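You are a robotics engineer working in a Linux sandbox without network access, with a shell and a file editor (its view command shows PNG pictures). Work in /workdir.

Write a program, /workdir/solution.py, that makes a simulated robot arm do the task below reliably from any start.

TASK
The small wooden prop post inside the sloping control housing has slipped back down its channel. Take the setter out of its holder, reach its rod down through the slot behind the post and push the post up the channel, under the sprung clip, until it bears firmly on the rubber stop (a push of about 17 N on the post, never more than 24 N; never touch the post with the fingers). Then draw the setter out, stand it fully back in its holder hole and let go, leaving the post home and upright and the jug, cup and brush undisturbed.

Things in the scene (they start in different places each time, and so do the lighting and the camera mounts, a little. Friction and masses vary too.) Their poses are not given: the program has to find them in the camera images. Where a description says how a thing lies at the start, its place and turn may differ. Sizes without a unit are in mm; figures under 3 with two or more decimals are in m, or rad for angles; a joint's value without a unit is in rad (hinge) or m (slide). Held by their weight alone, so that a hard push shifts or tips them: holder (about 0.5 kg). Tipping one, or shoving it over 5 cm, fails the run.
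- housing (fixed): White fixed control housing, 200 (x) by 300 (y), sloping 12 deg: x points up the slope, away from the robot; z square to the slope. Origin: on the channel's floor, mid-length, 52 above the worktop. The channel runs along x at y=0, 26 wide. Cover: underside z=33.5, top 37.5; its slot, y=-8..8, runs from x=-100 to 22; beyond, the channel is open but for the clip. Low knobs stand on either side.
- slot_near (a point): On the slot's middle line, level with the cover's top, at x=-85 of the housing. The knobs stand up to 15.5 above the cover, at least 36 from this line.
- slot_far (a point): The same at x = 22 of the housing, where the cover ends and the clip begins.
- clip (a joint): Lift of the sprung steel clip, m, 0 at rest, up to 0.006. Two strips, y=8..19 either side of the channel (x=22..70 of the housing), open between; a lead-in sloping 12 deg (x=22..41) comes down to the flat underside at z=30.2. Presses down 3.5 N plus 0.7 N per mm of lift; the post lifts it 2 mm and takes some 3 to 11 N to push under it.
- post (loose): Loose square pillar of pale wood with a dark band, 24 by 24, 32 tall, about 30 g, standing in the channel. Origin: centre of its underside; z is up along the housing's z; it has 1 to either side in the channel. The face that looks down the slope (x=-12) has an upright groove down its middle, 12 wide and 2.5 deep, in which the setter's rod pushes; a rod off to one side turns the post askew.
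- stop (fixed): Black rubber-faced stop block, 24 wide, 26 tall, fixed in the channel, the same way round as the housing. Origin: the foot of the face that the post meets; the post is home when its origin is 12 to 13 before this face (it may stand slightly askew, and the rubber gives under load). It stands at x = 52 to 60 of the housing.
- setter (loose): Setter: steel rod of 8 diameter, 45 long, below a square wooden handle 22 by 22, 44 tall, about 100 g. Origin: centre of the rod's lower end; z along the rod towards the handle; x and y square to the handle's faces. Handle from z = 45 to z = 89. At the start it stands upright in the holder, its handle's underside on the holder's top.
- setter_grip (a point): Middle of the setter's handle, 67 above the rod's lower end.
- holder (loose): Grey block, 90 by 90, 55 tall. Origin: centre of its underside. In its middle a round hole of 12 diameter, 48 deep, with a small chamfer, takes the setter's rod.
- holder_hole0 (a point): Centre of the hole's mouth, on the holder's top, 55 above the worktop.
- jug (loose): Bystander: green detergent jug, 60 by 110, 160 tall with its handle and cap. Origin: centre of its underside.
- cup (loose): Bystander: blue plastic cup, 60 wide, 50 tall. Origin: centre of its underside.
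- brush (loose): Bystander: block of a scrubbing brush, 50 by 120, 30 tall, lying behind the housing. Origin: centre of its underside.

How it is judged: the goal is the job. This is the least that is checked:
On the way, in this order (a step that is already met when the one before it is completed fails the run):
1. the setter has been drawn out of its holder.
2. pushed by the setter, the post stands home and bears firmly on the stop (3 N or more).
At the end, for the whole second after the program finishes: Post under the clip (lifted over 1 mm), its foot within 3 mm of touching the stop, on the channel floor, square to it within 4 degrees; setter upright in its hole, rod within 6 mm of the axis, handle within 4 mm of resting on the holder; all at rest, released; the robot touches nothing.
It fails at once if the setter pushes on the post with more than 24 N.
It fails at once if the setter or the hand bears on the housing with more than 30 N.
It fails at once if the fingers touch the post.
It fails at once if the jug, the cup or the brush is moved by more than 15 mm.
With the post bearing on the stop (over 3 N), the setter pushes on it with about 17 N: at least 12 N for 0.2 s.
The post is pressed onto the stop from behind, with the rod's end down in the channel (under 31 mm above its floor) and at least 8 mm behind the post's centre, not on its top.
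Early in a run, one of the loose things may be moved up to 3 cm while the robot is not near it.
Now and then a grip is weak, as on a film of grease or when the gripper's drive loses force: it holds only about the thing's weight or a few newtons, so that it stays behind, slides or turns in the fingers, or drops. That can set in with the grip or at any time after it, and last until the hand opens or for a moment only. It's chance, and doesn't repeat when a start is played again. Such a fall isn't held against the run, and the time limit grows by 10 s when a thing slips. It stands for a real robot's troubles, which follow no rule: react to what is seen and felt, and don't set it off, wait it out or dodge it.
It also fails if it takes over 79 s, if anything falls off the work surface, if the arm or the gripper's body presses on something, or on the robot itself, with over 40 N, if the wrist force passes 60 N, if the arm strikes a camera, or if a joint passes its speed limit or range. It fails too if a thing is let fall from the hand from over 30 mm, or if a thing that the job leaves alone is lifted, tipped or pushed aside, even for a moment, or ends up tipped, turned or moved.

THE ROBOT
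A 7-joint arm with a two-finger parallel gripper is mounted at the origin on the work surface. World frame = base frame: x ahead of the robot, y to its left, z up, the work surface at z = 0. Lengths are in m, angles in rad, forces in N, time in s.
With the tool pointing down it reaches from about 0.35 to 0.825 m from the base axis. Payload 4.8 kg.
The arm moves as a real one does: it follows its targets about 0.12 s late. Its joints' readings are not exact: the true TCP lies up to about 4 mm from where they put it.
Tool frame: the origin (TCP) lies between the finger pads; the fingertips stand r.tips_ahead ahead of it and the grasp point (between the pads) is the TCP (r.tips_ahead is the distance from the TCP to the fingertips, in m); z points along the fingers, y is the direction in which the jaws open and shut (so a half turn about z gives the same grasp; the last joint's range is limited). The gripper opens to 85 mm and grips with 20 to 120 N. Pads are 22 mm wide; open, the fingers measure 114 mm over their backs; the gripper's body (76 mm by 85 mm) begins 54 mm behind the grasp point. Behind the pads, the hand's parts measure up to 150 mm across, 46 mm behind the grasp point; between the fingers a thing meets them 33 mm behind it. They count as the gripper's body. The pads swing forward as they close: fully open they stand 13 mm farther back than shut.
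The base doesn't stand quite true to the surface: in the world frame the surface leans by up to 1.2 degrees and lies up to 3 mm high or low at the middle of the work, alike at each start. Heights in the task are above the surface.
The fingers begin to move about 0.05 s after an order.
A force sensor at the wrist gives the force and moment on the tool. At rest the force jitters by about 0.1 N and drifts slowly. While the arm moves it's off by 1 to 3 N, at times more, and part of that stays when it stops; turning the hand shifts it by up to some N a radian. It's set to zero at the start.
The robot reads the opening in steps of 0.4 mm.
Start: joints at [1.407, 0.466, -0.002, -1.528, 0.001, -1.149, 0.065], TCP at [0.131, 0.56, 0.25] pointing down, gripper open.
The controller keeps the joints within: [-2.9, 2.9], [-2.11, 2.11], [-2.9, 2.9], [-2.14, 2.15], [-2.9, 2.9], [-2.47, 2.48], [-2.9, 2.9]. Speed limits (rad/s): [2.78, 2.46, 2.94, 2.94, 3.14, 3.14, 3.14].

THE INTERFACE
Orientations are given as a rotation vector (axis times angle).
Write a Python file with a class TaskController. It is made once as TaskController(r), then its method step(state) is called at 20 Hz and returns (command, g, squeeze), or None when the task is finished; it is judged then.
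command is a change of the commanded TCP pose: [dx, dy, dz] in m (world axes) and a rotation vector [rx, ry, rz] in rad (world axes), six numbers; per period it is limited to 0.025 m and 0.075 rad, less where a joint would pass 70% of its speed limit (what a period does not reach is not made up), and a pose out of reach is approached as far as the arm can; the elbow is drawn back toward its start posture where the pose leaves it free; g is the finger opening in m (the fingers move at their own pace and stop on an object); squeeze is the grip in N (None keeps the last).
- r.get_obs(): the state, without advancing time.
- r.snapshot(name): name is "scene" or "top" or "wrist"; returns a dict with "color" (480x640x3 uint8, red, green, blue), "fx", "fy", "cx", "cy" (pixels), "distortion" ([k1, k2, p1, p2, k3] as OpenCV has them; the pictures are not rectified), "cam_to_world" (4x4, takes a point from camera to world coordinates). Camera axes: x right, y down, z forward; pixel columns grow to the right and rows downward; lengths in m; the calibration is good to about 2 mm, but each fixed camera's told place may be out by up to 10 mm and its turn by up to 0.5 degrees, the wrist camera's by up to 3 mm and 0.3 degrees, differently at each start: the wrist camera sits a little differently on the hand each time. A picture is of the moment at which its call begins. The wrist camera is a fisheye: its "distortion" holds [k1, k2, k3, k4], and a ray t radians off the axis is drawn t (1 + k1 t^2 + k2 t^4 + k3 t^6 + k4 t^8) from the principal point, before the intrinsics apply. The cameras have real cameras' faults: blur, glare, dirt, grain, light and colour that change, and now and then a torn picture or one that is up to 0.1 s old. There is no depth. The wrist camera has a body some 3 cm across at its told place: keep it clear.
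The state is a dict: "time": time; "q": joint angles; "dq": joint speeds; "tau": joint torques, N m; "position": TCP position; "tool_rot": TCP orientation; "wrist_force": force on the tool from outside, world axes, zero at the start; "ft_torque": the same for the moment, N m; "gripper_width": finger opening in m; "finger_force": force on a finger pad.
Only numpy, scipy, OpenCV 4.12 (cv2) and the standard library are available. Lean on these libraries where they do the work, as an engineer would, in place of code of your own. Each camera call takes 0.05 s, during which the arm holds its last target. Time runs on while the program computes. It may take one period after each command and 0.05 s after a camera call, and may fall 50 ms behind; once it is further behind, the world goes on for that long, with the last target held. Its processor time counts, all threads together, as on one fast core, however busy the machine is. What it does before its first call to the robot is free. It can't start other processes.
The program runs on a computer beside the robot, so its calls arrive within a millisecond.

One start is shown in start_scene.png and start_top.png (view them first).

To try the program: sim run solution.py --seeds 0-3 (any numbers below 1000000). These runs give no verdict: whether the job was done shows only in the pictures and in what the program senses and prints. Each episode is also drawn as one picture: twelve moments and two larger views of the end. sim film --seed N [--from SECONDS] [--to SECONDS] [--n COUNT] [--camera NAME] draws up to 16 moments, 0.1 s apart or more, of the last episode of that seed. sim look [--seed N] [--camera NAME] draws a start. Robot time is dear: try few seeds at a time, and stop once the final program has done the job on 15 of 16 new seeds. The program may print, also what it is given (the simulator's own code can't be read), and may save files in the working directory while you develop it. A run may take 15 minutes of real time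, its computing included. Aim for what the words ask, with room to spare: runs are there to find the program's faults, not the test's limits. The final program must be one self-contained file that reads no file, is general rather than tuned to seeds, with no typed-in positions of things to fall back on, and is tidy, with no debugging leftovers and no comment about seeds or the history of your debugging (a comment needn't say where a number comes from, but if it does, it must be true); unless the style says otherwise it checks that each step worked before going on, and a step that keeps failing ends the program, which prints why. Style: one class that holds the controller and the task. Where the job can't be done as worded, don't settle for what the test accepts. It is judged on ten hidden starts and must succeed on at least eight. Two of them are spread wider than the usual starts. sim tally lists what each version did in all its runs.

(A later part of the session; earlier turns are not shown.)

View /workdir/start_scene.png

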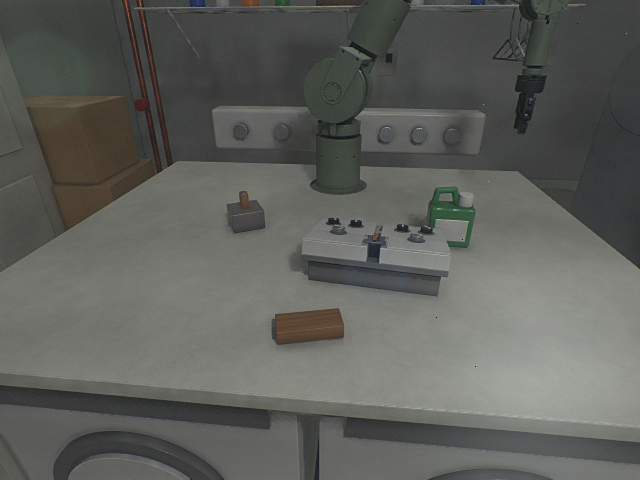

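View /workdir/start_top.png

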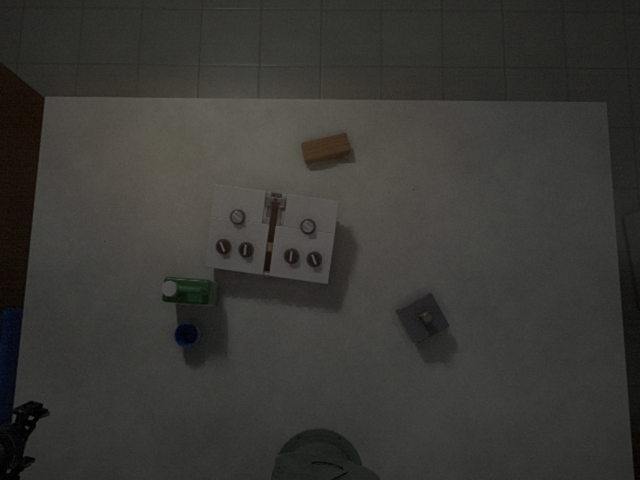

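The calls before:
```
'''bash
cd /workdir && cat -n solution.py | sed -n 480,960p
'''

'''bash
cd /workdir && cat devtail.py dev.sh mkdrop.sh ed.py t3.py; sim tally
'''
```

```text
   480	        yield from self.travel(self.displaced(place, 0.04 * EZ))
   481	        yield from self.zero_force()
   482	        yield from self.move(place, speed=0.05, limit=10)
   483	        self.lost_at = lying[:3, 3]
   484	        yield from self.let_go()
   485	        return self.lost_at
   486	
   487	    def over_housing(self, points):
   488	        return np.all(abs(self.apply(np.linalg.inv(self.housing), points)[..., :2]) < HOUSING_HALF, axis=-1)
   489	
   490	    def ground(self, points):
   491	        """Height of the worktop, the holder or the housing under each of the points."""
   492	        points = np.atleast_2d(points)
   493	        on_holder = self.apply(np.linalg.inv(self.holder), points)
   494	        height = points[:, 2] - on_holder[:, 2] - HOLDER_TOP * (abs(on_holder[:, :2]).max(axis=1) > HOLDER_HALF + 4 * MM)
   495	        above = self.apply(np.linalg.inv(self.housing), points)
   496	        drop = (above[:, 2] - COVER_TOP) / self.housing[2, 2]
   497	        spot = above[:, :2] - drop[:, None] * self.housing[2, :2]
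   498	        knob = np.linalg.norm(spot[:, None] - KNOBS, axis=2).min(axis=1) < KNOB_RADIUS - 3 * MM
   499	        on_housing = np.all(abs(spot) < HOUSING_HALF + 4 * MM, axis=1)
   500	        return np.where(on_housing, points[:, 2] - drop + KNOB_HEIGHT * knob, height)
   501	
   502	    def clearance(self, tool, opening, fingers=True):
   503	        """How far the hand's lowest point stands above what is under it."""
   504	        quarter = np.vstack([FINGER_OUTLINE + opening / 2 * EY, BODY_OUTLINE]) if fingers else BODY_OUTLINE
   505	        hand = np.vstack([quarter * (*signs, 1) for signs in product((1, 0, -1), (1, -1))])
   506	        hand = np.vstack([self.apply(tool, hand), (tool @ self.told_mount)[:3, 3] - CAMERA_RADIUS * EZ])
   507	        return np.min(hand[:, 2] - self.ground(hand))
   508	
   509	    def plan_grasp(self, setter):
   510	        """A grasp on the fallen setter that has room and is in reach, and the width that it grips.
   511	
   512	        The best are on the handle and lean towards its end. Failing that, any from above will do, even on the rod.
   513	        """
   514	        leaning = product(range(0, 71, 10), [GRIP_HEIGHT + 8 * MM], [0], [0])
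   515	        on_handle = product((90, 80, 100), GRIP_HEIGHT + np.array([0, -12, 12]) * MM, [0], (0, 180))
   516	        on_rod = product((90, 80, 105), np.array([28, 12]) * MM, (0, 20, -20), (0, 180))
   517	        for lean, along, roll, spin in chain(leaning, on_handle, on_rod):
   518	            width = 2 * (HANDLE_HALF if along > ROD_LENGTH else ROD_RADIUS)
   519	            for offset in np.array([0, 5, 9, 12, 15]) * MM:
   520	                grasp = (setter @ self.pose(along * EZ, np.radians(roll) * EZ) @ self.pose(offset * EX, np.radians(lean) * EY)
   521	                         @ FLIP @ self.pose(rotvec=np.radians(spin) * EZ))
   522	                reach = np.linalg.norm(self.apply(grasp, -WRIST_TO_TCP * EZ) - SHOULDER)
   523	                if grasp[2, 2] > -0.63 or not WRIST_REACH[0] < reach < WRIST_REACH[1]:
   524	                    break
   525	                if all(self.clearance(grasp @ self.pose(-back * EZ), width + 22 * MM) > 2.5 * MM for back in (0, 0.02, 0.045)):
   526	                    if abs(self.to_polar(grasp)[5]) < MAX_HAND_TURN:
   527	                        return grasp, width
   528	                    break
   529	        raise RuntimeError("the hand can't get at the fallen setter")
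   530	
   531	    # ------------------------------------------------------------------ motion
   532	
   533	    def tool(self):
   534	        return self.pose(self.state["position"], self.state["tool_rot"])
   535	
   536	    def force(self):
   537	        return self.state["wrist_force"] - self.tare
   538	
   539	    def tick(self):
   540	        """Let one period pass, watching that the fingers stay on the setter."""
   541	        yield
   542	        if self.held is not None and self.state["gripper_width"] < self.gripped - GRIP_SLACK:
   543	            over_hole = np.linalg.norm(self.rod_in(self.holder)[:2]) < 0.01  # then it is first looked for in it
   544	            self.held, self.lost_at = None, None if over_hole else self.state["position"]
   545	            raise RuntimeError("the setter has slipped out of the fingers")
   546	
   547	    def wait(self, seconds):
   548	        for _ in range(round(seconds / DT)):
   549	            yield from self.tick()
   550	
   551	    def zero_force(self):
   552	        readings = []
   553	        for _ in range(4):
   554	            readings.append(self.state["wrist_force"])
   555	            yield from self.tick()
   556	        self.tare = np.mean(readings, axis=0)
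   557	
   558	    def settle(self, seconds=0.3, tolerance=2.5 * MM):
   559	        """Wait until the arm stands nearly still at its goal."""
   560	        yield from self.wait(seconds)
   561	        for _ in range(20):
   562	            before = self.state["position"]
   563	            yield from self.tick()
   564	            now = self.state["position"]
   565	            if np.linalg.norm(now - before) < 0.4 * MM and np.linalg.norm(now - self.goal[:3, 3]) < tolerance:
   566	                return
   567	        if np.linalg.norm(now - self.goal[:3, 3]) > 4 * MM:
   568	            self.sent = self.tool()  # the arm has dropped part of a command; the rest is sent again
   569	            yield from self.wait(0.6)
   570	
   571	    def move(self, target, speed=0.42, limit=np.inf):
   572	        """Move on an arc about the base, with ramped speed; fails if the wrist force passes the limit."""
   573	        start, end = self.to_polar(self.goal), self.to_polar(target)
   574	        change = end - start
   575	        length = np.linalg.norm(change[:3] * [max(start[1], end[1]), 1, 1])
   576	        turn = np.hypot(np.linalg.norm(change[3:5]), max(abs(change[5]), abs(change[5] + change[0])))
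   577	        cruise = max(length / speed, turn / 1.35, np.sqrt(length), 0.1)
   578	        ramp = min(max(length / cruise / 0.9, 0.3), 0.5)
   579	        speeds = np.convolve(np.ones(int(np.ceil(cruise / DT))), np.ones(round(ramp / DT)))
   580	        for share in np.cumsum(speeds) / speeds.sum():
   581	            self.goal = self.from_polar(start + share * change)
   582	            yield from self.tick()
   583	            self.require(np.linalg.norm(self.force()) < limit, "the hand has met something in its way")
   584	
   585	    def travel(self, target):
   586	        """Go to the target, at a height that clears the housing if the way is long."""
   587	        speed = 0.42 if self.held is None else 0.3
   588	        if np.linalg.norm(target[:2, 3] - self.goal[:2, 3]) > 0.1:
   589	            height = TRAVEL_HEIGHT
   590	            if self.held is not None:
   591	                height += max(np.linalg.norm(self.held[:3, 3]) - GRIP_HEIGHT - 3 * MM, 0)
   592	            for T in (self.goal, target):
   593	                if T[2, 3] < height - 0.01:
   594	                    yield from self.move(self.displaced(T, (height - T[2, 3]) * EZ), speed)
   595	        yield from self.move(target, speed)
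   596	
   597	    @staticmethod
   598	    def glide(marks, speeds):
   599	        """One distance per period, from the first mark to the last, with the given speed at each mark."""
   600	        s = marks[0]
   601	        while s < marks[-1]:
   602	            s = min(s + DT * np.interp(s, marks, speeds), marks[-1])
   603	            yield s
   604	
   605	    # ---------------------------------------------------------------- geometry
   606	
   607	    @staticmethod
   608	    def pose(position=(0, 0, 0), rotvec=(0, 0, 0)):
   609	        T = np.eye(4)
   610	        T[:3, :3] = cv2.Rodrigues(np.array(rotvec, float))[0]
   611	        T[:3, 3] = position
   612	        return T
   613	
   614	    def displaced(self, T, shift, turn=(0, 0, 0)):
   615	        """T shifted, and turned about its own origin, in world axes."""
   616	        moved = self.pose(rotvec=turn) @ T
   617	        moved[:3, 3] = T[:3, 3] + shift
   618	        return moved
   619	
   620	    @staticmethod
   621	    def apply(T, points):
   622	        return np.asarray(points) @ T[:3, :3].T + T[:3, 3]
   623	
   624	    @staticmethod
   625	    def bearing(vector):
   626	        return np.arctan2(vector[1], vector[0])
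   627	
   628	    def yaw_of(self, T):
   629	        return self.bearing(T[:3, 0])
   630	
   631	    def to_polar(self, T):
   632	        """A tool pose as bearing, radius, height, two tilts, and the hand's turn from the radial direction.
   633	
   634	        A move that is straight in these doesn't carry the last joint across the end of its range.
   635	        """
   636	        bearing = self.bearing(T[:3, 3])
   637	        local = self.pose(rotvec=-bearing * EZ) @ T @ FLIP
   638	        tilt = Rotation.align_vectors([local[:3, 2]], [EZ])[0].as_rotvec()
   639	        return np.array([bearing, local[0, 3], local[2, 3], *tilt[:2], self.yaw_of(self.pose(rotvec=-tilt) @ local)])
   640	
   641	    def from_polar(self, polar):
   642	        bearing, radius, height, tilt_x, tilt_y, turn = polar
   643	        return (self.pose(rotvec=bearing * EZ) @ self.pose((radius, 0, height), (tilt_x, tilt_y, 0))
   644	                @ self.pose(rotvec=turn * EZ) @ FLIP)
   645	
   646	    # ------------------------------------------------------------- image tools
   647	
   648	    def look(self, camera="wrist"):
   649	        view = self.make_view([self.r.snapshot(camera) for _ in range(3)])
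   650	        if camera == "wrist":
   651	            view.tool = view.T @ np.linalg.inv(self.told_mount)
   652	            view.T = view.tool @ self.pose(self.mount_shift) @ self.told_mount
   653	        return view
   654	
   655	    @staticmethod
   656	    def make_view(shots):
   657	        """A view from the median of three pictures, which removes a torn one and some of the grain."""
   658	        a, b, c = (shot["color"] for shot in shots)
   659	        color = np.maximum(np.minimum(a, b), np.minimum(np.maximum(a, b), c)).astype(np.float32)
   660	        color += 0.04 * color[::8, ::8].mean() + 2
   661	        log, grey, shot = cv2.log(color), cv2.transform(color, np.full((1, 3), 1 / 3)), shots[1]
   662	        redness = cv2.transform(log, np.array([[1, -0.5, -0.5]]))
   663	        white = np.float32(np.percentile(grey[::8, ::8], 90))
   664	        redness -= np.median(redness[::8, ::8][grey[::8, ::8] > 0.8 * white])
   665	        lit = np.minimum(cv2.blur(grey, (3, 3)) / (0.26 * white), 1) ** 2  # glare tints dark things most
   666	        return SimpleNamespace(
   667	            color=color, log=log, grey=grey, wood=np.minimum(redness, 0.6) * lit,
   668	            K=np.array([[shot["fx"], 0, shot["cx"]], [0, shot["fy"], shot["cy"]], [0, 0, 1]]),
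   669	            D=np.array(shot["distortion"], float), lens=cv2.fisheye if len(shot["distortion"]) == 4 else cv2,
   670	            T=np.array(shot["cam_to_world"]), tool=None)
   671	
   672	    def eye_in(self, view, T):
   673	        return self.apply(np.linalg.inv(T), view.T[:3, 3])
   674	
   675	    @staticmethod
   676	    def project(view, points):
   677	        local = (np.asarray(points) - view.T[:3, 3]) @ view.T[:3, :3]
   678	        return view.lens.projectPoints(local[None], np.zeros(3), np.zeros(3), view.K, view.D)[0].reshape(-1, 2)
   679	
   680	    @staticmethod
   681	    def flatten(view, image, plane, half, res):
   682	        """Resample an image on the x-y plane of a frame: columns along x, rows along y, origin in the middle."""
   683	        n = np.round(np.broadcast_to(half, 2) / res).astype(int)
   684	        to_plane = np.array([[res, 0, -n[0] * res], [0, res, -n[1] * res], [0, 0, 1]])
   685	        to_camera = (np.linalg.inv(view.T) @ plane)[:3, [0, 1, 3]] @ to_plane
   686	        maps = view.lens.initUndistortRectifyMap(view.K, view.D, np.linalg.inv(to_camera), np.eye(3),
   687	                                                 tuple(int(k) for k in 2 * n + 1), cv2.CV_32FC1)
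   688	        return cv2.remap(image, *maps, cv2.INTER_LINEAR, borderMode=cv2.BORDER_REPLICATE)
   689	
   690	    def white_level(self, view, T):
   691	        """Brightness of the light surfaces around the origin of T."""
   692	        return float(np.percentile(self.flatten(view, view.grey, T, 0.08, 5 * MM), 75))
   693	
   694	    @staticmethod
   695	    def stencil(inside, yaw, half, res):
   696	        """Picture of the shape inside(x, y), turned by yaw, laid out as by flatten."""
   697	        axis = np.arange(-round(half / res), round(half / res) + 1) * res
   698	        x, y = np.meshgrid(axis, axis)
   699	        c, s = np.cos(yaw), np.sin(yaw)
   700	        return cv2.GaussianBlur(inside(c * x + s * y, c * y - s * x).astype(np.float32), (0, 0), 0.8)
   701	
   702	    def best_match(self, score_map, yaws, plane, res):
   703	        """The highest peak of score_map(yaw) over all yaws, as its pose in the plane and its score."""
   704	        peaks = []
   705	        for yaw in yaws:
   706	            scores = score_map(yaw)
   707	            _, peak, _, at = cv2.minMaxLoc(scores)
   708	            offset = (np.array(at) - (np.array(scores.shape[::-1]) - 1) / 2) * res
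   709	            peaks.append((plane @ self.pose([*offset, 0], yaw * EZ), peak))
   710	        return max(peaks, key=lambda peak: peak[1])
   711	
   712	    @staticmethod
   713	    def line(middle, along, outward, n):
   714	        """Edge samples on middle +- along: rows of position, direction along the edge, and direction across it."""
   715	        return np.hstack([np.linspace(middle - along, middle + along, n),
   716	                          np.tile(along / np.linalg.norm(along), (n, 1)), np.tile(outward, (n, 1))])
   717	
   718	    @staticmethod
   719	    def ring(centre, radius):
   720	        turn = np.linspace(0, 2 * np.pi, 24, endpoint=False)
   721	        outward = np.c_[np.cos(turn), np.sin(turn), 0 * turn]
   722	        return np.hstack([centre + radius * outward, np.cross(EZ, outward), outward])
   723	
   724	    def unhidden(self, view, T, edges):
   725	        """The edge samples that the hand doesn't cover."""
   726	        ray = (self.apply(T, edges[:, :3]) - view.T[:3, 3]) @ view.tool[:3, :3]
   727	        return edges[-ray[:, 0] < 0.42 * ray[:, 2]]
   728	
   729	    def find_edges(self, view, image, T, edges, reach, min_step):
   730	        """Search across each edge sample for a step in the image.
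   731	
   732	        In a grey image an outward rise is preferred to a fall. Returns whether a step was found, its pixel, and
   733	        the normal to the edge in the picture.
   734	        """
   735	        points = np.vstack([edges[:, :3], edges[:, :3] + MM * edges[:, 3:6], edges[:, :3] + MM * edges[:, 6:]])
   736	        at, ahead, beside = self.project(view, self.apply(T, points)).reshape(3, -1, 2)
< truncated lines 258-269 >
...fset = steps[peak] + 0.25 * np.clip((right - left) / np.maximum(4 * top - 2 * (left + right), 1e-6), -2, 2)
   749	        return (top > min_step) & (abs(offset) < reach), at + offset[:, None] * normal, normal
   750	
   751	    def fit_edges(self, T, sigma, sights, reaches, min_step):
   752	        """Refine the pose T so that model edges fall on image edges, searching each reach (pixels) in turn.
   753	
   754	        sigma is the prior spread of the six pose parameters in T's own axes (0 holds one fixed), and sights
   755	        lists (view, image, edge samples). Returns the pose and the share of the samples that fit.
   756	        """
   757	        sights = [sight for sight in sights if len(sight[2])]
   758	        self.require(sights, "the hand hides what is to be measured")
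   759	        scale = np.diag(sigma)[np.array(sigma) > 0]
   760	
   761	        def moved(z):
   762	            return T @ self.pose(*np.split(z @ scale, 2))
   763	
   764	        def misses(z):
   765	            P = moved(z)
   766	            return np.concatenate([found * np.sum((self.project(view, self.apply(P, edges[:, :3])) - at) * normal, 1)
   767	                                   for (view, _, edges), (found, at, normal) in zip(sights, matches)])
   768	
   769	        def cost(z):
   770	            miss = misses(z) / 0.5
   771	            return np.r_[np.sign(miss) * np.sqrt(np.log1p(miss ** 2)), z]
   772	
   773	        z = np.zeros(len(scale))
   774	        for reach in reaches:
   775	            matches = [self.find_edges(view, image, moved(z), edges, reach, min_step) for view, image, edges in sights]
   776	            z = least_squares(cost, z, method="lm", ftol=1e-3, xtol=1e-3, max_nfev=60).x
   777	        return moved(z), np.mean(np.concatenate([match[0] for match in matches]) & (abs(misses(z)) < 0.8))
   778	
   779	    # -------------------------------------------------------------- perception
   780	
   781	    def fit_mount(self, view):
   782	        """How far, in tool axes, the wrist camera is from its assumed place, judged by the fully open pads."""
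   783	        tip = self.r.tips_ahead - PAD_SWING
   784	        edges = []
   785	        for side in (1, -1):
   786	            y = side * FULL_OPEN / 2
   787	            edges += [self.line(np.array([0, y, tip]), 8 * MM * EX, -side * EY, 8),
   788	                      self.line(np.array([-PAD_HALF, y, tip - 14 * MM]), 10 * MM * EZ, -side * EY, 8),
   789	                      self.line(np.array([PAD_HALF, y + side * 3.5 * MM, tip]), 1.5 * MM * EY, EX, 4)]
   790	        image = view.grey / np.median(view.grey[200:300, 280:360])
   791	        seen, share = self.fit_edges(view.tool, [2 * MM] * 3 + [0] * 3, [(view, image, np.vstack(edges))], (6, 3, 2), 0.06)
   792	        return -self.apply(np.linalg.inv(view.tool), seen[:3, 3]) - PAD_FIT_BIAS if share > 0.5 else np.zeros(3)
   793	
   794	    def spot_housing(self, view, centre, half, yaws):
   795	        """Rough pose of the housing from the pattern of its knobs and slot, and how well that matches."""
   796	        res, margin = 3 * MM, 0.138
   797	        plane = self.pose([*centre[:2], FLOOR_HEIGHT + COVER_TOP])
   798	        flat = np.log(self.flatten(view, view.grey, plane, np.add(half, margin), res))
   799	        dark = cv2.morphologyEx(flat, cv2.MORPH_BLACKHAT, np.ones((17, 17), np.uint8))
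   800	
   801	        def pattern(x, y):
   802	            knobs = [np.hypot(x - kx, y - ky) < KNOB_RADIUS for kx, ky in KNOBS]
   803	            return np.any(knobs[:4], axis=0) + 0.5 * np.any(knobs[4:], axis=0) + (abs(y) < SLOT_HALF) * (abs(x) < 0.09)
   804	
   805	        T, score = self.best_match(
   806	            lambda yaw: cv2.matchTemplate(dark, self.stencil(pattern, yaw, margin, res), cv2.TM_CCOEFF_NORMED),
   807	            yaws, plane, res)
   808	        return T @ self.pose(rotvec=-SLOPE * EY) @ self.pose(-COVER_TOP * EZ), score
   809	
   810	    def fit_housing(self, view, T, sigma, reaches):
   811	        """The housing's pose from those edges of the slot and of the knobs' skirts that show clearly."""
   812	        eye = self.eye_in(view, T)
   813	        edges = [self.line(np.array([-0.036, side * SLOT_HALF, COVER_TOP]), 0.054 * EX, side * EY, 24)
   814	                 for side in (1, -1) if side * eye[1] > -0.02]
   815	        for knob in KNOBS:
   816	            centre = np.array([*knob, COVER_TOP + 0.5 * MM])
   817	            skirt = self.ring(centre, KNOB_RADIUS)
   818	            edges.append(skirt[skirt[:, 6:] @ (eye - centre) > -0.2 * (eye - centre)[2]])
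   819	        sight = (view, view.grey / self.white_level(view, T), self.unhidden(view, T, np.vstack(edges)))
   820	        return self.fit_edges(T, sigma, [sight], reaches, 0.06)
   821	
   822	    def find_post(self, view):
   823	        """The post's x in the housing: the bright, wood-coloured stretch seen through the slot."""
   824	        res, half = 0.5 * MM, 0.09
   825	        eye = self.eye_in(view, self.housing)
   826	        middle = -eye[1] * (COVER_TOP - POST_TOP) / (eye[2] - COVER_TOP)
   827	        strip = self.flatten(view, view.color, self.housing @ self.pose((0, middle, POST_TOP)), (half, 3 * MM), res)
   828	        profile = np.mean(strip[..., 0] - 0.8 * strip[..., 2], axis=0)
   829	        n = round(POST_HALF / res)
   830	        kernel = np.r_[-np.ones(n // 2), np.ones(2 * n + 1), -np.ones(n // 2)]
   831	        return np.argmax(np.convolve(profile, kernel, "same")) * res - half
   832	
   833	    def spot_holder(self, view, centre, half, filled):
   834	        """Rough pose of the holder: a dark grey square clear of the housing, with the handle on it if filled."""
   835	        res = 3 * MM
   836	        n = round(HOLDER_HALF / res)
   837	        plane, half = self.pose([*centre[:2], HOLDER_TOP]), np.add(half, 2 * n * res)
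   838	        flat = self.flatten(view, view.log, plane, half, res)
   839	        grey = cv2.GaussianBlur(flat.mean(axis=2), (0, 0), 0.7)
   840	        tint = cv2.blur(flat - flat.mean(axis=2, keepdims=True), (3, 3))
   841	        tint = np.linalg.norm(tint - np.median(tint[::4, ::4], axis=(0, 1)), axis=2)
   842	        dark = cv2.morphologyEx(grey, cv2.MORPH_BLACKHAT, np.ones((55, 55), np.uint8))
   843	        weight = cv2.blur(np.minimum(dark, 0.3), (23, 23)) * np.exp(-(cv2.blur(tint, (23, 23)) / 0.3) ** 2)
   844	        corners = [(*(HOUSING_HALF + 0.02) * signs, COVER_TOP) for signs in ((1, 1), (1, -1), (-1, -1), (-1, 1))]
   845	        outline = self.apply(np.linalg.inv(plane) @ self.housing, corners)
   846	        cv2.fillConvexPoly(weight, ((outline[:, :2] + half) / res).astype(np.int32), 0)
   847	        if filled:
   848	            wood = self.flatten(view, view.wood, plane @ self.pose((GRIP_HEIGHT - ROD_LENGTH) * EZ), half, res)
   849	            blob = cv2.GaussianBlur(wood, (0, 0), 2.5) - cv2.GaussianBlur(wood, (0, 0), 7)
   850	            weight *= np.clip(cv2.dilate(blob, np.ones((3, 3), np.uint8)) / 0.06, 0.2, 1)
   851	        slope_x, slope_y = cv2.spatialGradient(cv2.convertScaleAbs(grey, alpha=40))
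   852	        scale = 1 / (np.hypot(slope_x, slope_y) + 20)
   853	
   854	        def score_map(yaw):
   855	            """All four sides must show, which a shadow's don't."""
   856	            score = weight
   857	            for turn in (yaw, yaw + np.pi / 2):
   858	                c, s = float(np.cos(turn)), float(np.sin(turn))
   859	                side = self.stencil(lambda x, y: (abs(x) < res / 2) & (abs(y) < 0.85 * HOLDER_HALF), turn, n * res, res)
   860	                edge = cv2.filter2D(abs(c * scale * slope_x + s * scale * slope_y), -1, side / side.sum())
   861	                for k in (n, -n):
   862	                    score = score * np.sqrt(abs(np.roll(edge, (round(k * s), round(k * c)), (0, 1))))
   863	            return score[2 * n:-2 * n, 2 * n:-2 * n]
   864	
   865	        return self.best_match(score_map, np.radians(np.arange(0, 90, 6)), plane, res)[0]
   866	
   867	    def fit_holder(self, view, guess):
   868	        """The holder's pose from the edges of its top. It stands on the same worktop as the housing."""
   869	        worktop = self.housing @ self.pose(rotvec=SLOPE * EY) @ self.pose(-FLOOR_HEIGHT * EZ)
   870	        local = np.linalg.inv(worktop) @ guess
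   871	        T = worktop @ self.pose((*local[:2, 3], HOLDER_TOP), self.yaw_of(local) * EZ)
   872	        eye = self.eye_in(view, T)
   873	        edges = np.vstack([self.line(HOLDER_HALF * out, 0.85 * HOLDER_HALF * np.cross(EZ, out), out, 20)
   874	                           for out in (EX, EY, -EX, -EY) if eye @ out < HOLDER_HALF])
   875	        sight = (view, view.grey / self.white_level(view, T), self.unhidden(view, T, edges))
   876	        return self.fit_edges(T, [5 * MM, 5 * MM, 1.5 * MM, 0.002, 0.002, 0.06], [sight], (6, 3, 2), 0.02)
   877	
   878	    def match_wood(self, view, poses):
   879	        """How well the wood-coloured patch in the view fits the handle in each of the setter's poses."""
   880	        box = list(product((HANDLE_HALF, -HANDLE_HALF), (HANDLE_HALF, -HANDLE_HALF), (ROD_LENGTH, WOOD_TOP)))
   881	        model = np.vstack([box, self.ring(CAP_HEIGHT * EZ, CAP_RADIUS)[::2, :3]])
   882	        pixels = self.project(view, np.vstack([self.apply(T, model) for T in poses])).reshape(len(poses), -1, 2)
   883	        low = np.clip(pixels.min(axis=(0, 1)).astype(int) - 6, 0, np.array(view.wood.shape[::-1]) - 8)
   884	        high = np.maximum(pixels.max(axis=(0, 1)).astype(int) + 7, low + 8)
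   885	        patch = view.wood[low[1]:high[1], low[0]:high[0]]
   886	        patch = np.maximum(cv2.GaussianBlur(patch, (0, 0), 0.7) - np.median(patch), 0)
   887	        patch = np.minimum(patch, 0.7 * np.percentile(patch, 98))
   888	        scores = []
   889	        for T, points in zip(poses, np.round((pixels - low) * 3 + 1).astype(np.int32)):
   890	            mask = np.zeros(3 * np.array(patch.shape), np.uint8)
   891	            cv2.fillConvexPoly(mask, cv2.convexHull(points[:8]), 255)
   892	            if (view.T[:3, 3] - T[:3, 3]) @ T[:3, 2] > CAP_HEIGHT:
   893	                cv2.fillConvexPoly(mask, points[8:], 0)
   894	            mask = cv2.resize(mask, patch.shape[::-1], interpolation=cv2.INTER_AREA).astype(np.float32)
   895	            scores.append(cv2.compareHist(cv2.GaussianBlur(mask, (0, 0), 1.2), patch, cv2.HISTCMP_CORREL))
   896	        return np.array(scores) * (patch.max() > 0.04)
   897	
   898	    def setter_edges(self, eye, rod, held):
   899	        """Edge samples of the setter that show from the eye, both taken about the middle of the handle.
   900	
   901	        Of a held setter's handle, only the edges that run from pad to pad are used.
   902	        """
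   903	        half = np.array([HANDLE_HALF, HANDLE_HALF, (WOOD_TOP - ROD_LENGTH) / 2])
   904	        centre = ((WOOD_TOP + ROD_LENGTH) / 2 - GRIP_HEIGHT) * EZ
   905	        cap_shows = eye[2] > half[2]
   906	        edges = []
   907	        for axis, first, second in product((1,) if held else range(3), (1, -1), (1, -1)):
   908	            a, b = first * np.eye(3)[axis - 1], second * np.eye(3)[axis - 2]
   909	            faces_seen = int(eye @ a > half[axis - 1]) + int(eye @ b > half[axis - 2])
   910	            under_cap = cap_shows and (a + b)[2] > 0
   911	            edge = self.line(centre + (a + b) * half, 0.8 * half[axis] * np.eye(3)[axis], a + b, 12)
   912	            if faces_seen == 1 and not under_cap:
   913	                edges.append(edge)
   914	            elif faces_seen == 2 and held:
   915	                edges.append(edge[abs(edge[:, axis]) > 5 * MM])
   916	        if eye[2] > half[2] + 0.04 and not held:
   917	            edges.append(self.ring((CAP_HEIGHT - GRIP_HEIGHT) * EZ, CAP_RADIUS))
   918	        away = max(np.hypot(*eye[:2]), HANDLE_HALF + MM)
   919	        shown = ROD_LENGTH - max(eye[2] + half[2], 0) * HANDLE_HALF / (away - HANDLE_HALF) - 3 * MM
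   920	        if rod and shown > 8 * MM:
   921	            toward = np.array([*eye[:2], 0]) / away
   922	            across, end = np.cross(EZ, toward), -GRIP_HEIGHT * EZ
   923	            edges += [self.line(end + out * ROD_RADIUS + (shown / 2 + MM) * EZ, (shown / 2 - MM) * EZ, out, 8)
   924	                      for out in (across, -across)]
   925	            edges.append(self.line(end + ROD_END_RADIUS * toward * np.sign(eye[2] + GRIP_HEIGHT), MM * across, -EZ, 8))
   926	        return np.vstack(edges)
   927	
   928	    def fit_setter(self, views, T, sigma, rod=True, held=False):
   929	        """Refine the setter's pose on its edges; sigma is taken about the middle of the handle."""
   930	        middle = T @ self.pose(GRIP_HEIGHT * EZ)
   931	        sights = [(view, view.color / np.median(view.grey[150:260, 260:380]),
   932	                   self.setter_edges(self.eye_in(view, middle), rod, held)) for view in views]
   933	        middle, share = self.fit_edges(middle, sigma, sights, (3, 2, 1.5), 0.025)
   934	        return middle @ self.pose(-GRIP_HEIGHT * EZ), share
   935	
   936	    def rod_contrast(self, view, setter):
   937	        """How strongly a narrow stripe shows where a lying setter's rod should be."""
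   938	        plane = setter @ self.pose(ROD_LENGTH / 2 * EZ, np.pi / 2 * EY)
   939	        strip = self.flatten(view, view.grey, plane, (ROD_LENGTH / 3, 6 * MM), 0.5 * MM)
   940	        return np.std(detrend(np.median(np.log(strip), axis=1)))
   941	
   942	    def spot_handle(self, view, near, half):
   943	        """Where the line of sight to a handle-sized patch of wood colour comes down, or None if there is none."""
   944	        res = 1.5 * MM
   945	        plane = self.pose([*near[:2], self.ground(near)[0] + HANDLE_HALF])
   946	        wood = cv2.GaussianBlur(self.flatten(view, view.wood, plane, half, res), (0, 0), 1)
   947	        wood -= np.median(wood)
   948	        count, labels, stats, centres = cv2.connectedComponentsWithStats((wood > 0.14).astype(np.uint8))
   949	        eye, found = view.T[:3, 3], []
   950	        for k in range(1, count):
   951	            ray = self.apply(plane, [*(centres[k] - len(wood) // 2) * res, 0]) - eye
   952	            stretch = np.linspace(0.3, 1.8, 300)
   953	            path = eye + stretch[:, None] * ray
   954	            hit = np.argmax(path[:, 2] < self.ground(path) + HANDLE_HALF)
   955	            area = stats[k, cv2.CC_STAT_AREA] * (res * stretch[hit]) ** 2
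   956	            x, y, _ = self.apply(np.linalg.inv(self.housing), path[hit])
   957	            is_post = np.hypot(x - self.post, y) < 0.02 and area < 800 * MM ** 2
   958	            is_brush = x > HOUSING_HALF[0] and abs(y) < HOUSING_HALF[1] + 0.03
   959	            in_reach = 0.3 < np.hypot(*path[hit, :2]) < 0.82
   960	            if 400 * MM ** 2 < area < 3500 * MM ** 2 and in_reach and not is_post and not is_brush:
```

```text

import warnings; warnings.simplefilter("ignore")
import pickle as _pk, time as _tm
np.set_printoptions(precision=2,suppress=True,linewidth=200)
_Base=TaskController
class TaskController(_Base):
    def __init__(s,r):
        s.log=[]; s.sn=[]; s.fn=f'/workdir/d/run_{_tm.time_ns()%10**13//10**5}.pkl'; print(s.fn)
        super().__init__(r)
    def note(s,*a):
        o=[]
        for x in a:
            if isinstance(x,np.ndarray) and x.shape==(4,4): o+= [(x[:3,3]*1e3).round(1),Rotation.from_matrix(x[:3,:3]).as_euler('ZYX',degrees=True).round(1)]
            elif isinstance(x,(float,np.floating)): o.append(round(float(x),2))
            else: o.append(x)
        print(f"{s.state['time']:5.1f}",*o)
    def make_view(s,shots):
        s._shots=shots; return super().make_view(shots)
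    def look(s,camera='wrist'):
        v=super().look(camera); s.sn.append(dict(shots=s._shots,T=v.T,tool=v.tool,t=s.state['time'],H=s.housing,K=s.holder,held=s.held,cam=camera,post=s.post,lost=s.lost_at)); return v
    def fit_edges(s,*a):
        o=super().fit_edges(*a); s._sh=getattr(s,'_sh',[])[-1:]+[round(float(o[1]),2)]; return o
    def match_wood(s,*a):
        o=super().match_wood(*a); s._c=o.max(); return o
    def measure_grip(s,v):
        o=super().measure_grip(v); s.note('held',FLIP@s.held,'moved',o*1e3,s._c,s._sh,s.state['finger_force']); return o
    def measure_holder(s,v):
        o=super().measure_holder(v); s.note('holder',s.holder,s._sh); return o
    def fit_housing(s,*a):
        o=super().fit_housing(*a); s.note('housing',*o); return o
    def find_post(s,v):
        o=super().find_post(v); s._p=getattr(s,'_p',[])+[round(float(o*1e3),1)]
        if len(s._p)>2: s.note('post',s._p)
        return o
    def inspect_setter(s):
        o=yield from super().inspect_setter(); s.note('standing',np.linalg.inv(s.over_holder((0,0,0)))@o,s._c,s._sh[-1]); return o
    def lower_rod(s,a,p):
        o=yield from super().lower_rod(a,p); s.note('depth',o*1e3,p*1e3,s.force()); return o
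    def press_post(s,x):
        n=len(s.log); o=yield from super().press_post(x); L=s.log[n+4:]
        F=np.array([l['wrist_force']-s.tare for l in L])@s.housing[:3,:3]; E=np.array([l['position']-l['goal'][:3,3] for l in L])@s.housing[:3,:3]*1e3
        s.note('press: F max',abs(F).max(0),'err y',E[:,1].min(),E[:,1].max(),'z',E[:,2].min(),E[:,2].max(),'y',o[1]*1e3); return o
    def fit_fallen_setter(s,*a):
        o=super().fit_fallen_setter(*a); s.note('fallen',s.apply(o,GRIP_HEIGHT*EZ)*1e3,'axis',o[:3,2],'x',o[:3,0]); return o
    def plan_grasp(s,a):
        o=super().plan_grasp(a); s.note('grasp',FLIP@np.linalg.inv(o[0])@a,np.degrees(s.to_polar(o[0])[3:]),o[1]*1e3); return o
    def step(s,st):
        try: out=super().step(st)
        except Exception:
            _pk.dump((s.log,s.sn),open(s.fn,'wb')); raise
        s.log.append(dict(st,goal=s.goal,H=s.housing,K=s.holder,held=s.held,tare=s.tare,g=s.opening))
        if abs(st['wrist_force']).max()>30 and out is not None: _pk.dump((s.log,s.sn),open(s.fn,'wb'))
        if st['time']>s.TMAX: out=None; print('dev stop')
        if out is None: _pk.dump((s.log,s.sn),open(s.fn,'wb'))
        if s.post_home and not hasattr(s,'_pt'): s._pt=st['time']
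        if hasattr(s,'_pt') and s._pt and st['time']>s._pt+.6: s._pt=0; s.note('after press',np.array([-(l['wrist_force']-l['tare'])@s.housing[:3,0] for l in s.log[-24:-4]]).round(1))
        return s.meddle(st,out) if out is not None else None
    TMAX=78.7
    def meddle(s,st,out): return out
cat solution.py devtail.py $2 > dev.py; sim run dev.py --seeds $1
# usage: mkdrop.sh "cond" ticks width
cat > drop.py <<X
    def meddle(s,st,out):
        if not hasattr(s,'_d') and s.held is not None:
            h=s.rod_in(s.housing); k=s.rod_in(s.holder); dk=np.hypot(*k[:2]); home=s.post_home
            if $1: s._d=$2; s.note('*** emulated slip at',h*1e3,k*1e3)
        if getattr(s,'_d',0)>0: s._d-=1; return out[0],$3,out[2]
        return out
X
import re
class Ed:
    def __init__(s,f='/workdir/solution.py'): s.f=f; s.t=open(f).read()
    def rep(s,a,b):
        assert s.t.count(a)==1,(s.t.count(a),a); s.t=s.t.replace(a,b)
    def fn(s,name,new):
        m=re.search(r'(    @staticmethod\n)?    def '+name+r'\(.*?(?=\n    (def |@|# ---)|\Z)',s.t,re.S); assert m,name
        s.t=s.t[:m.start()]+(new.strip('\n')+'\n' if new.strip() else '')+s.t[m.end()+(0 if new.strip() else 1):]
    def save(s): open(s.f,'w').write(s.t)
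from u import *
import sys,time
from solution import *
class C(TaskController):
    def __init__(c): c.r=SimpleNamespace(tips_ahead=.019)
    def fit_edges(c,T,sigma,sights,reaches,ms):
        o=super().fit_edges(T,sigma,sights,reaches,ms); sights=[s for s in sights if len(s[2])]
        c.dbg=(sights,[c.find_edges(v,i,o[0],e,reaches[-1],ms) for v,i,e in sights],o[0]); return o
def mk(c,s):
    v=c.make_view(s['shots']); v.T=s['T']; v.tool=s['tool']; return v
def d(T): return (T[:3,3]*1e3).round(1),Rot.from_matrix(T[:3,:3]).as_euler('ZYX',degrees=True).round(1)
def show(c,scale=3,h=80,txt=''):
    sights,matches,T=c.dbg; out=[]
    for (v,im,e),(f,at,n) in zip(sights,matches):
        col=v.color; p=c.project(v,c.apply(T,e[:,:3])); 
        ctr=((p.max(0)+p.min(0))/2).astype(int)
        x0,y0=np.clip(ctr-h,0,[640-2*h,480-2*h]); col=col[y0:y0+2*h,x0:x0+2*h]
        col=cv2.resize(gain(col),None,fx=scale,fy=scale,interpolation=cv2.INTER_CUBIC)
        for q,ff,a in zip(p,f,at):
            cv2.circle(col,tuple(((q-[x0,y0]+.5)*scale).astype(int)),1,(0,255,0) if ff and np.linalg.norm(q-a)<1 else (255,0,0),-1)
        cv2.putText(col,txt,(3,15),0,.5,(0,0,255))
        out.append(col)
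    return out
versions 1-4: 14 runs
version 5, dev.py: 1 runs, on seeds 2; peak wrist force 55 N, highest fall 0 mm, largest shift of a thing to be left alone 0 mm
version 6, dev.py: 1 runs, on seeds 2; peak wrist force 20 N, highest fall 0 mm, largest shift of a thing to be left alone 0 mm
version 7, dev.py: 4 runs, on seeds 3-6; peak wrist force 19 N, highest fall 19 mm, largest shift of a thing to be left alone 0 mm
version 8, dev.py: 6 runs, on seeds 6-11; peak wrist force 29 N, highest fall 0 mm, largest shift of a thing to be left alone 0 mm
version 9, dev.py: 1 runs, on seeds 9; peak wrist force 17 N, highest fall 0 mm, largest shift of a thing to be left alone 0 mm
version 10, dev.py: 3 runs, on seeds 12-14; peak wrist force 10 N, highest fall 105 mm, largest shift of a thing to be left alone 0 mm
version 11, dev.py: 1 runs, on seeds 12; peak wrist force 2 N, highest fall 0 mm, largest shift of a thing to be left alone 0 mm
version 12, dev.py: 3 runs, on seeds 12-14; peak wrist force 23 N, highest fall 102 mm, largest shift of a thing to be left alone 0 mm
version 13, dev.py: 3 runs, on seeds 15-17; peak wrist force 50 N, highest fall 57 mm, largest shift of a thing to be left alone 0 mm
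version 14, dev.py: 2 runs, on seeds 15,17; peak wrist force 66 N, highest fall 8 mm, largest shift of a thing to be left alone 0 mm
version 15, dev.py: 3 runs, on seeds 18-20; peak wrist force 71 N, highest fall 50 mm, largest shift of a thing to be left alone 0 mm
version 16, dev.py: 1 runs, on seeds 19; peak wrist force 62 N, highest fall 23 mm, largest shift of a thing to be left alone 0 mm
The program as it stands hasn't run.
```

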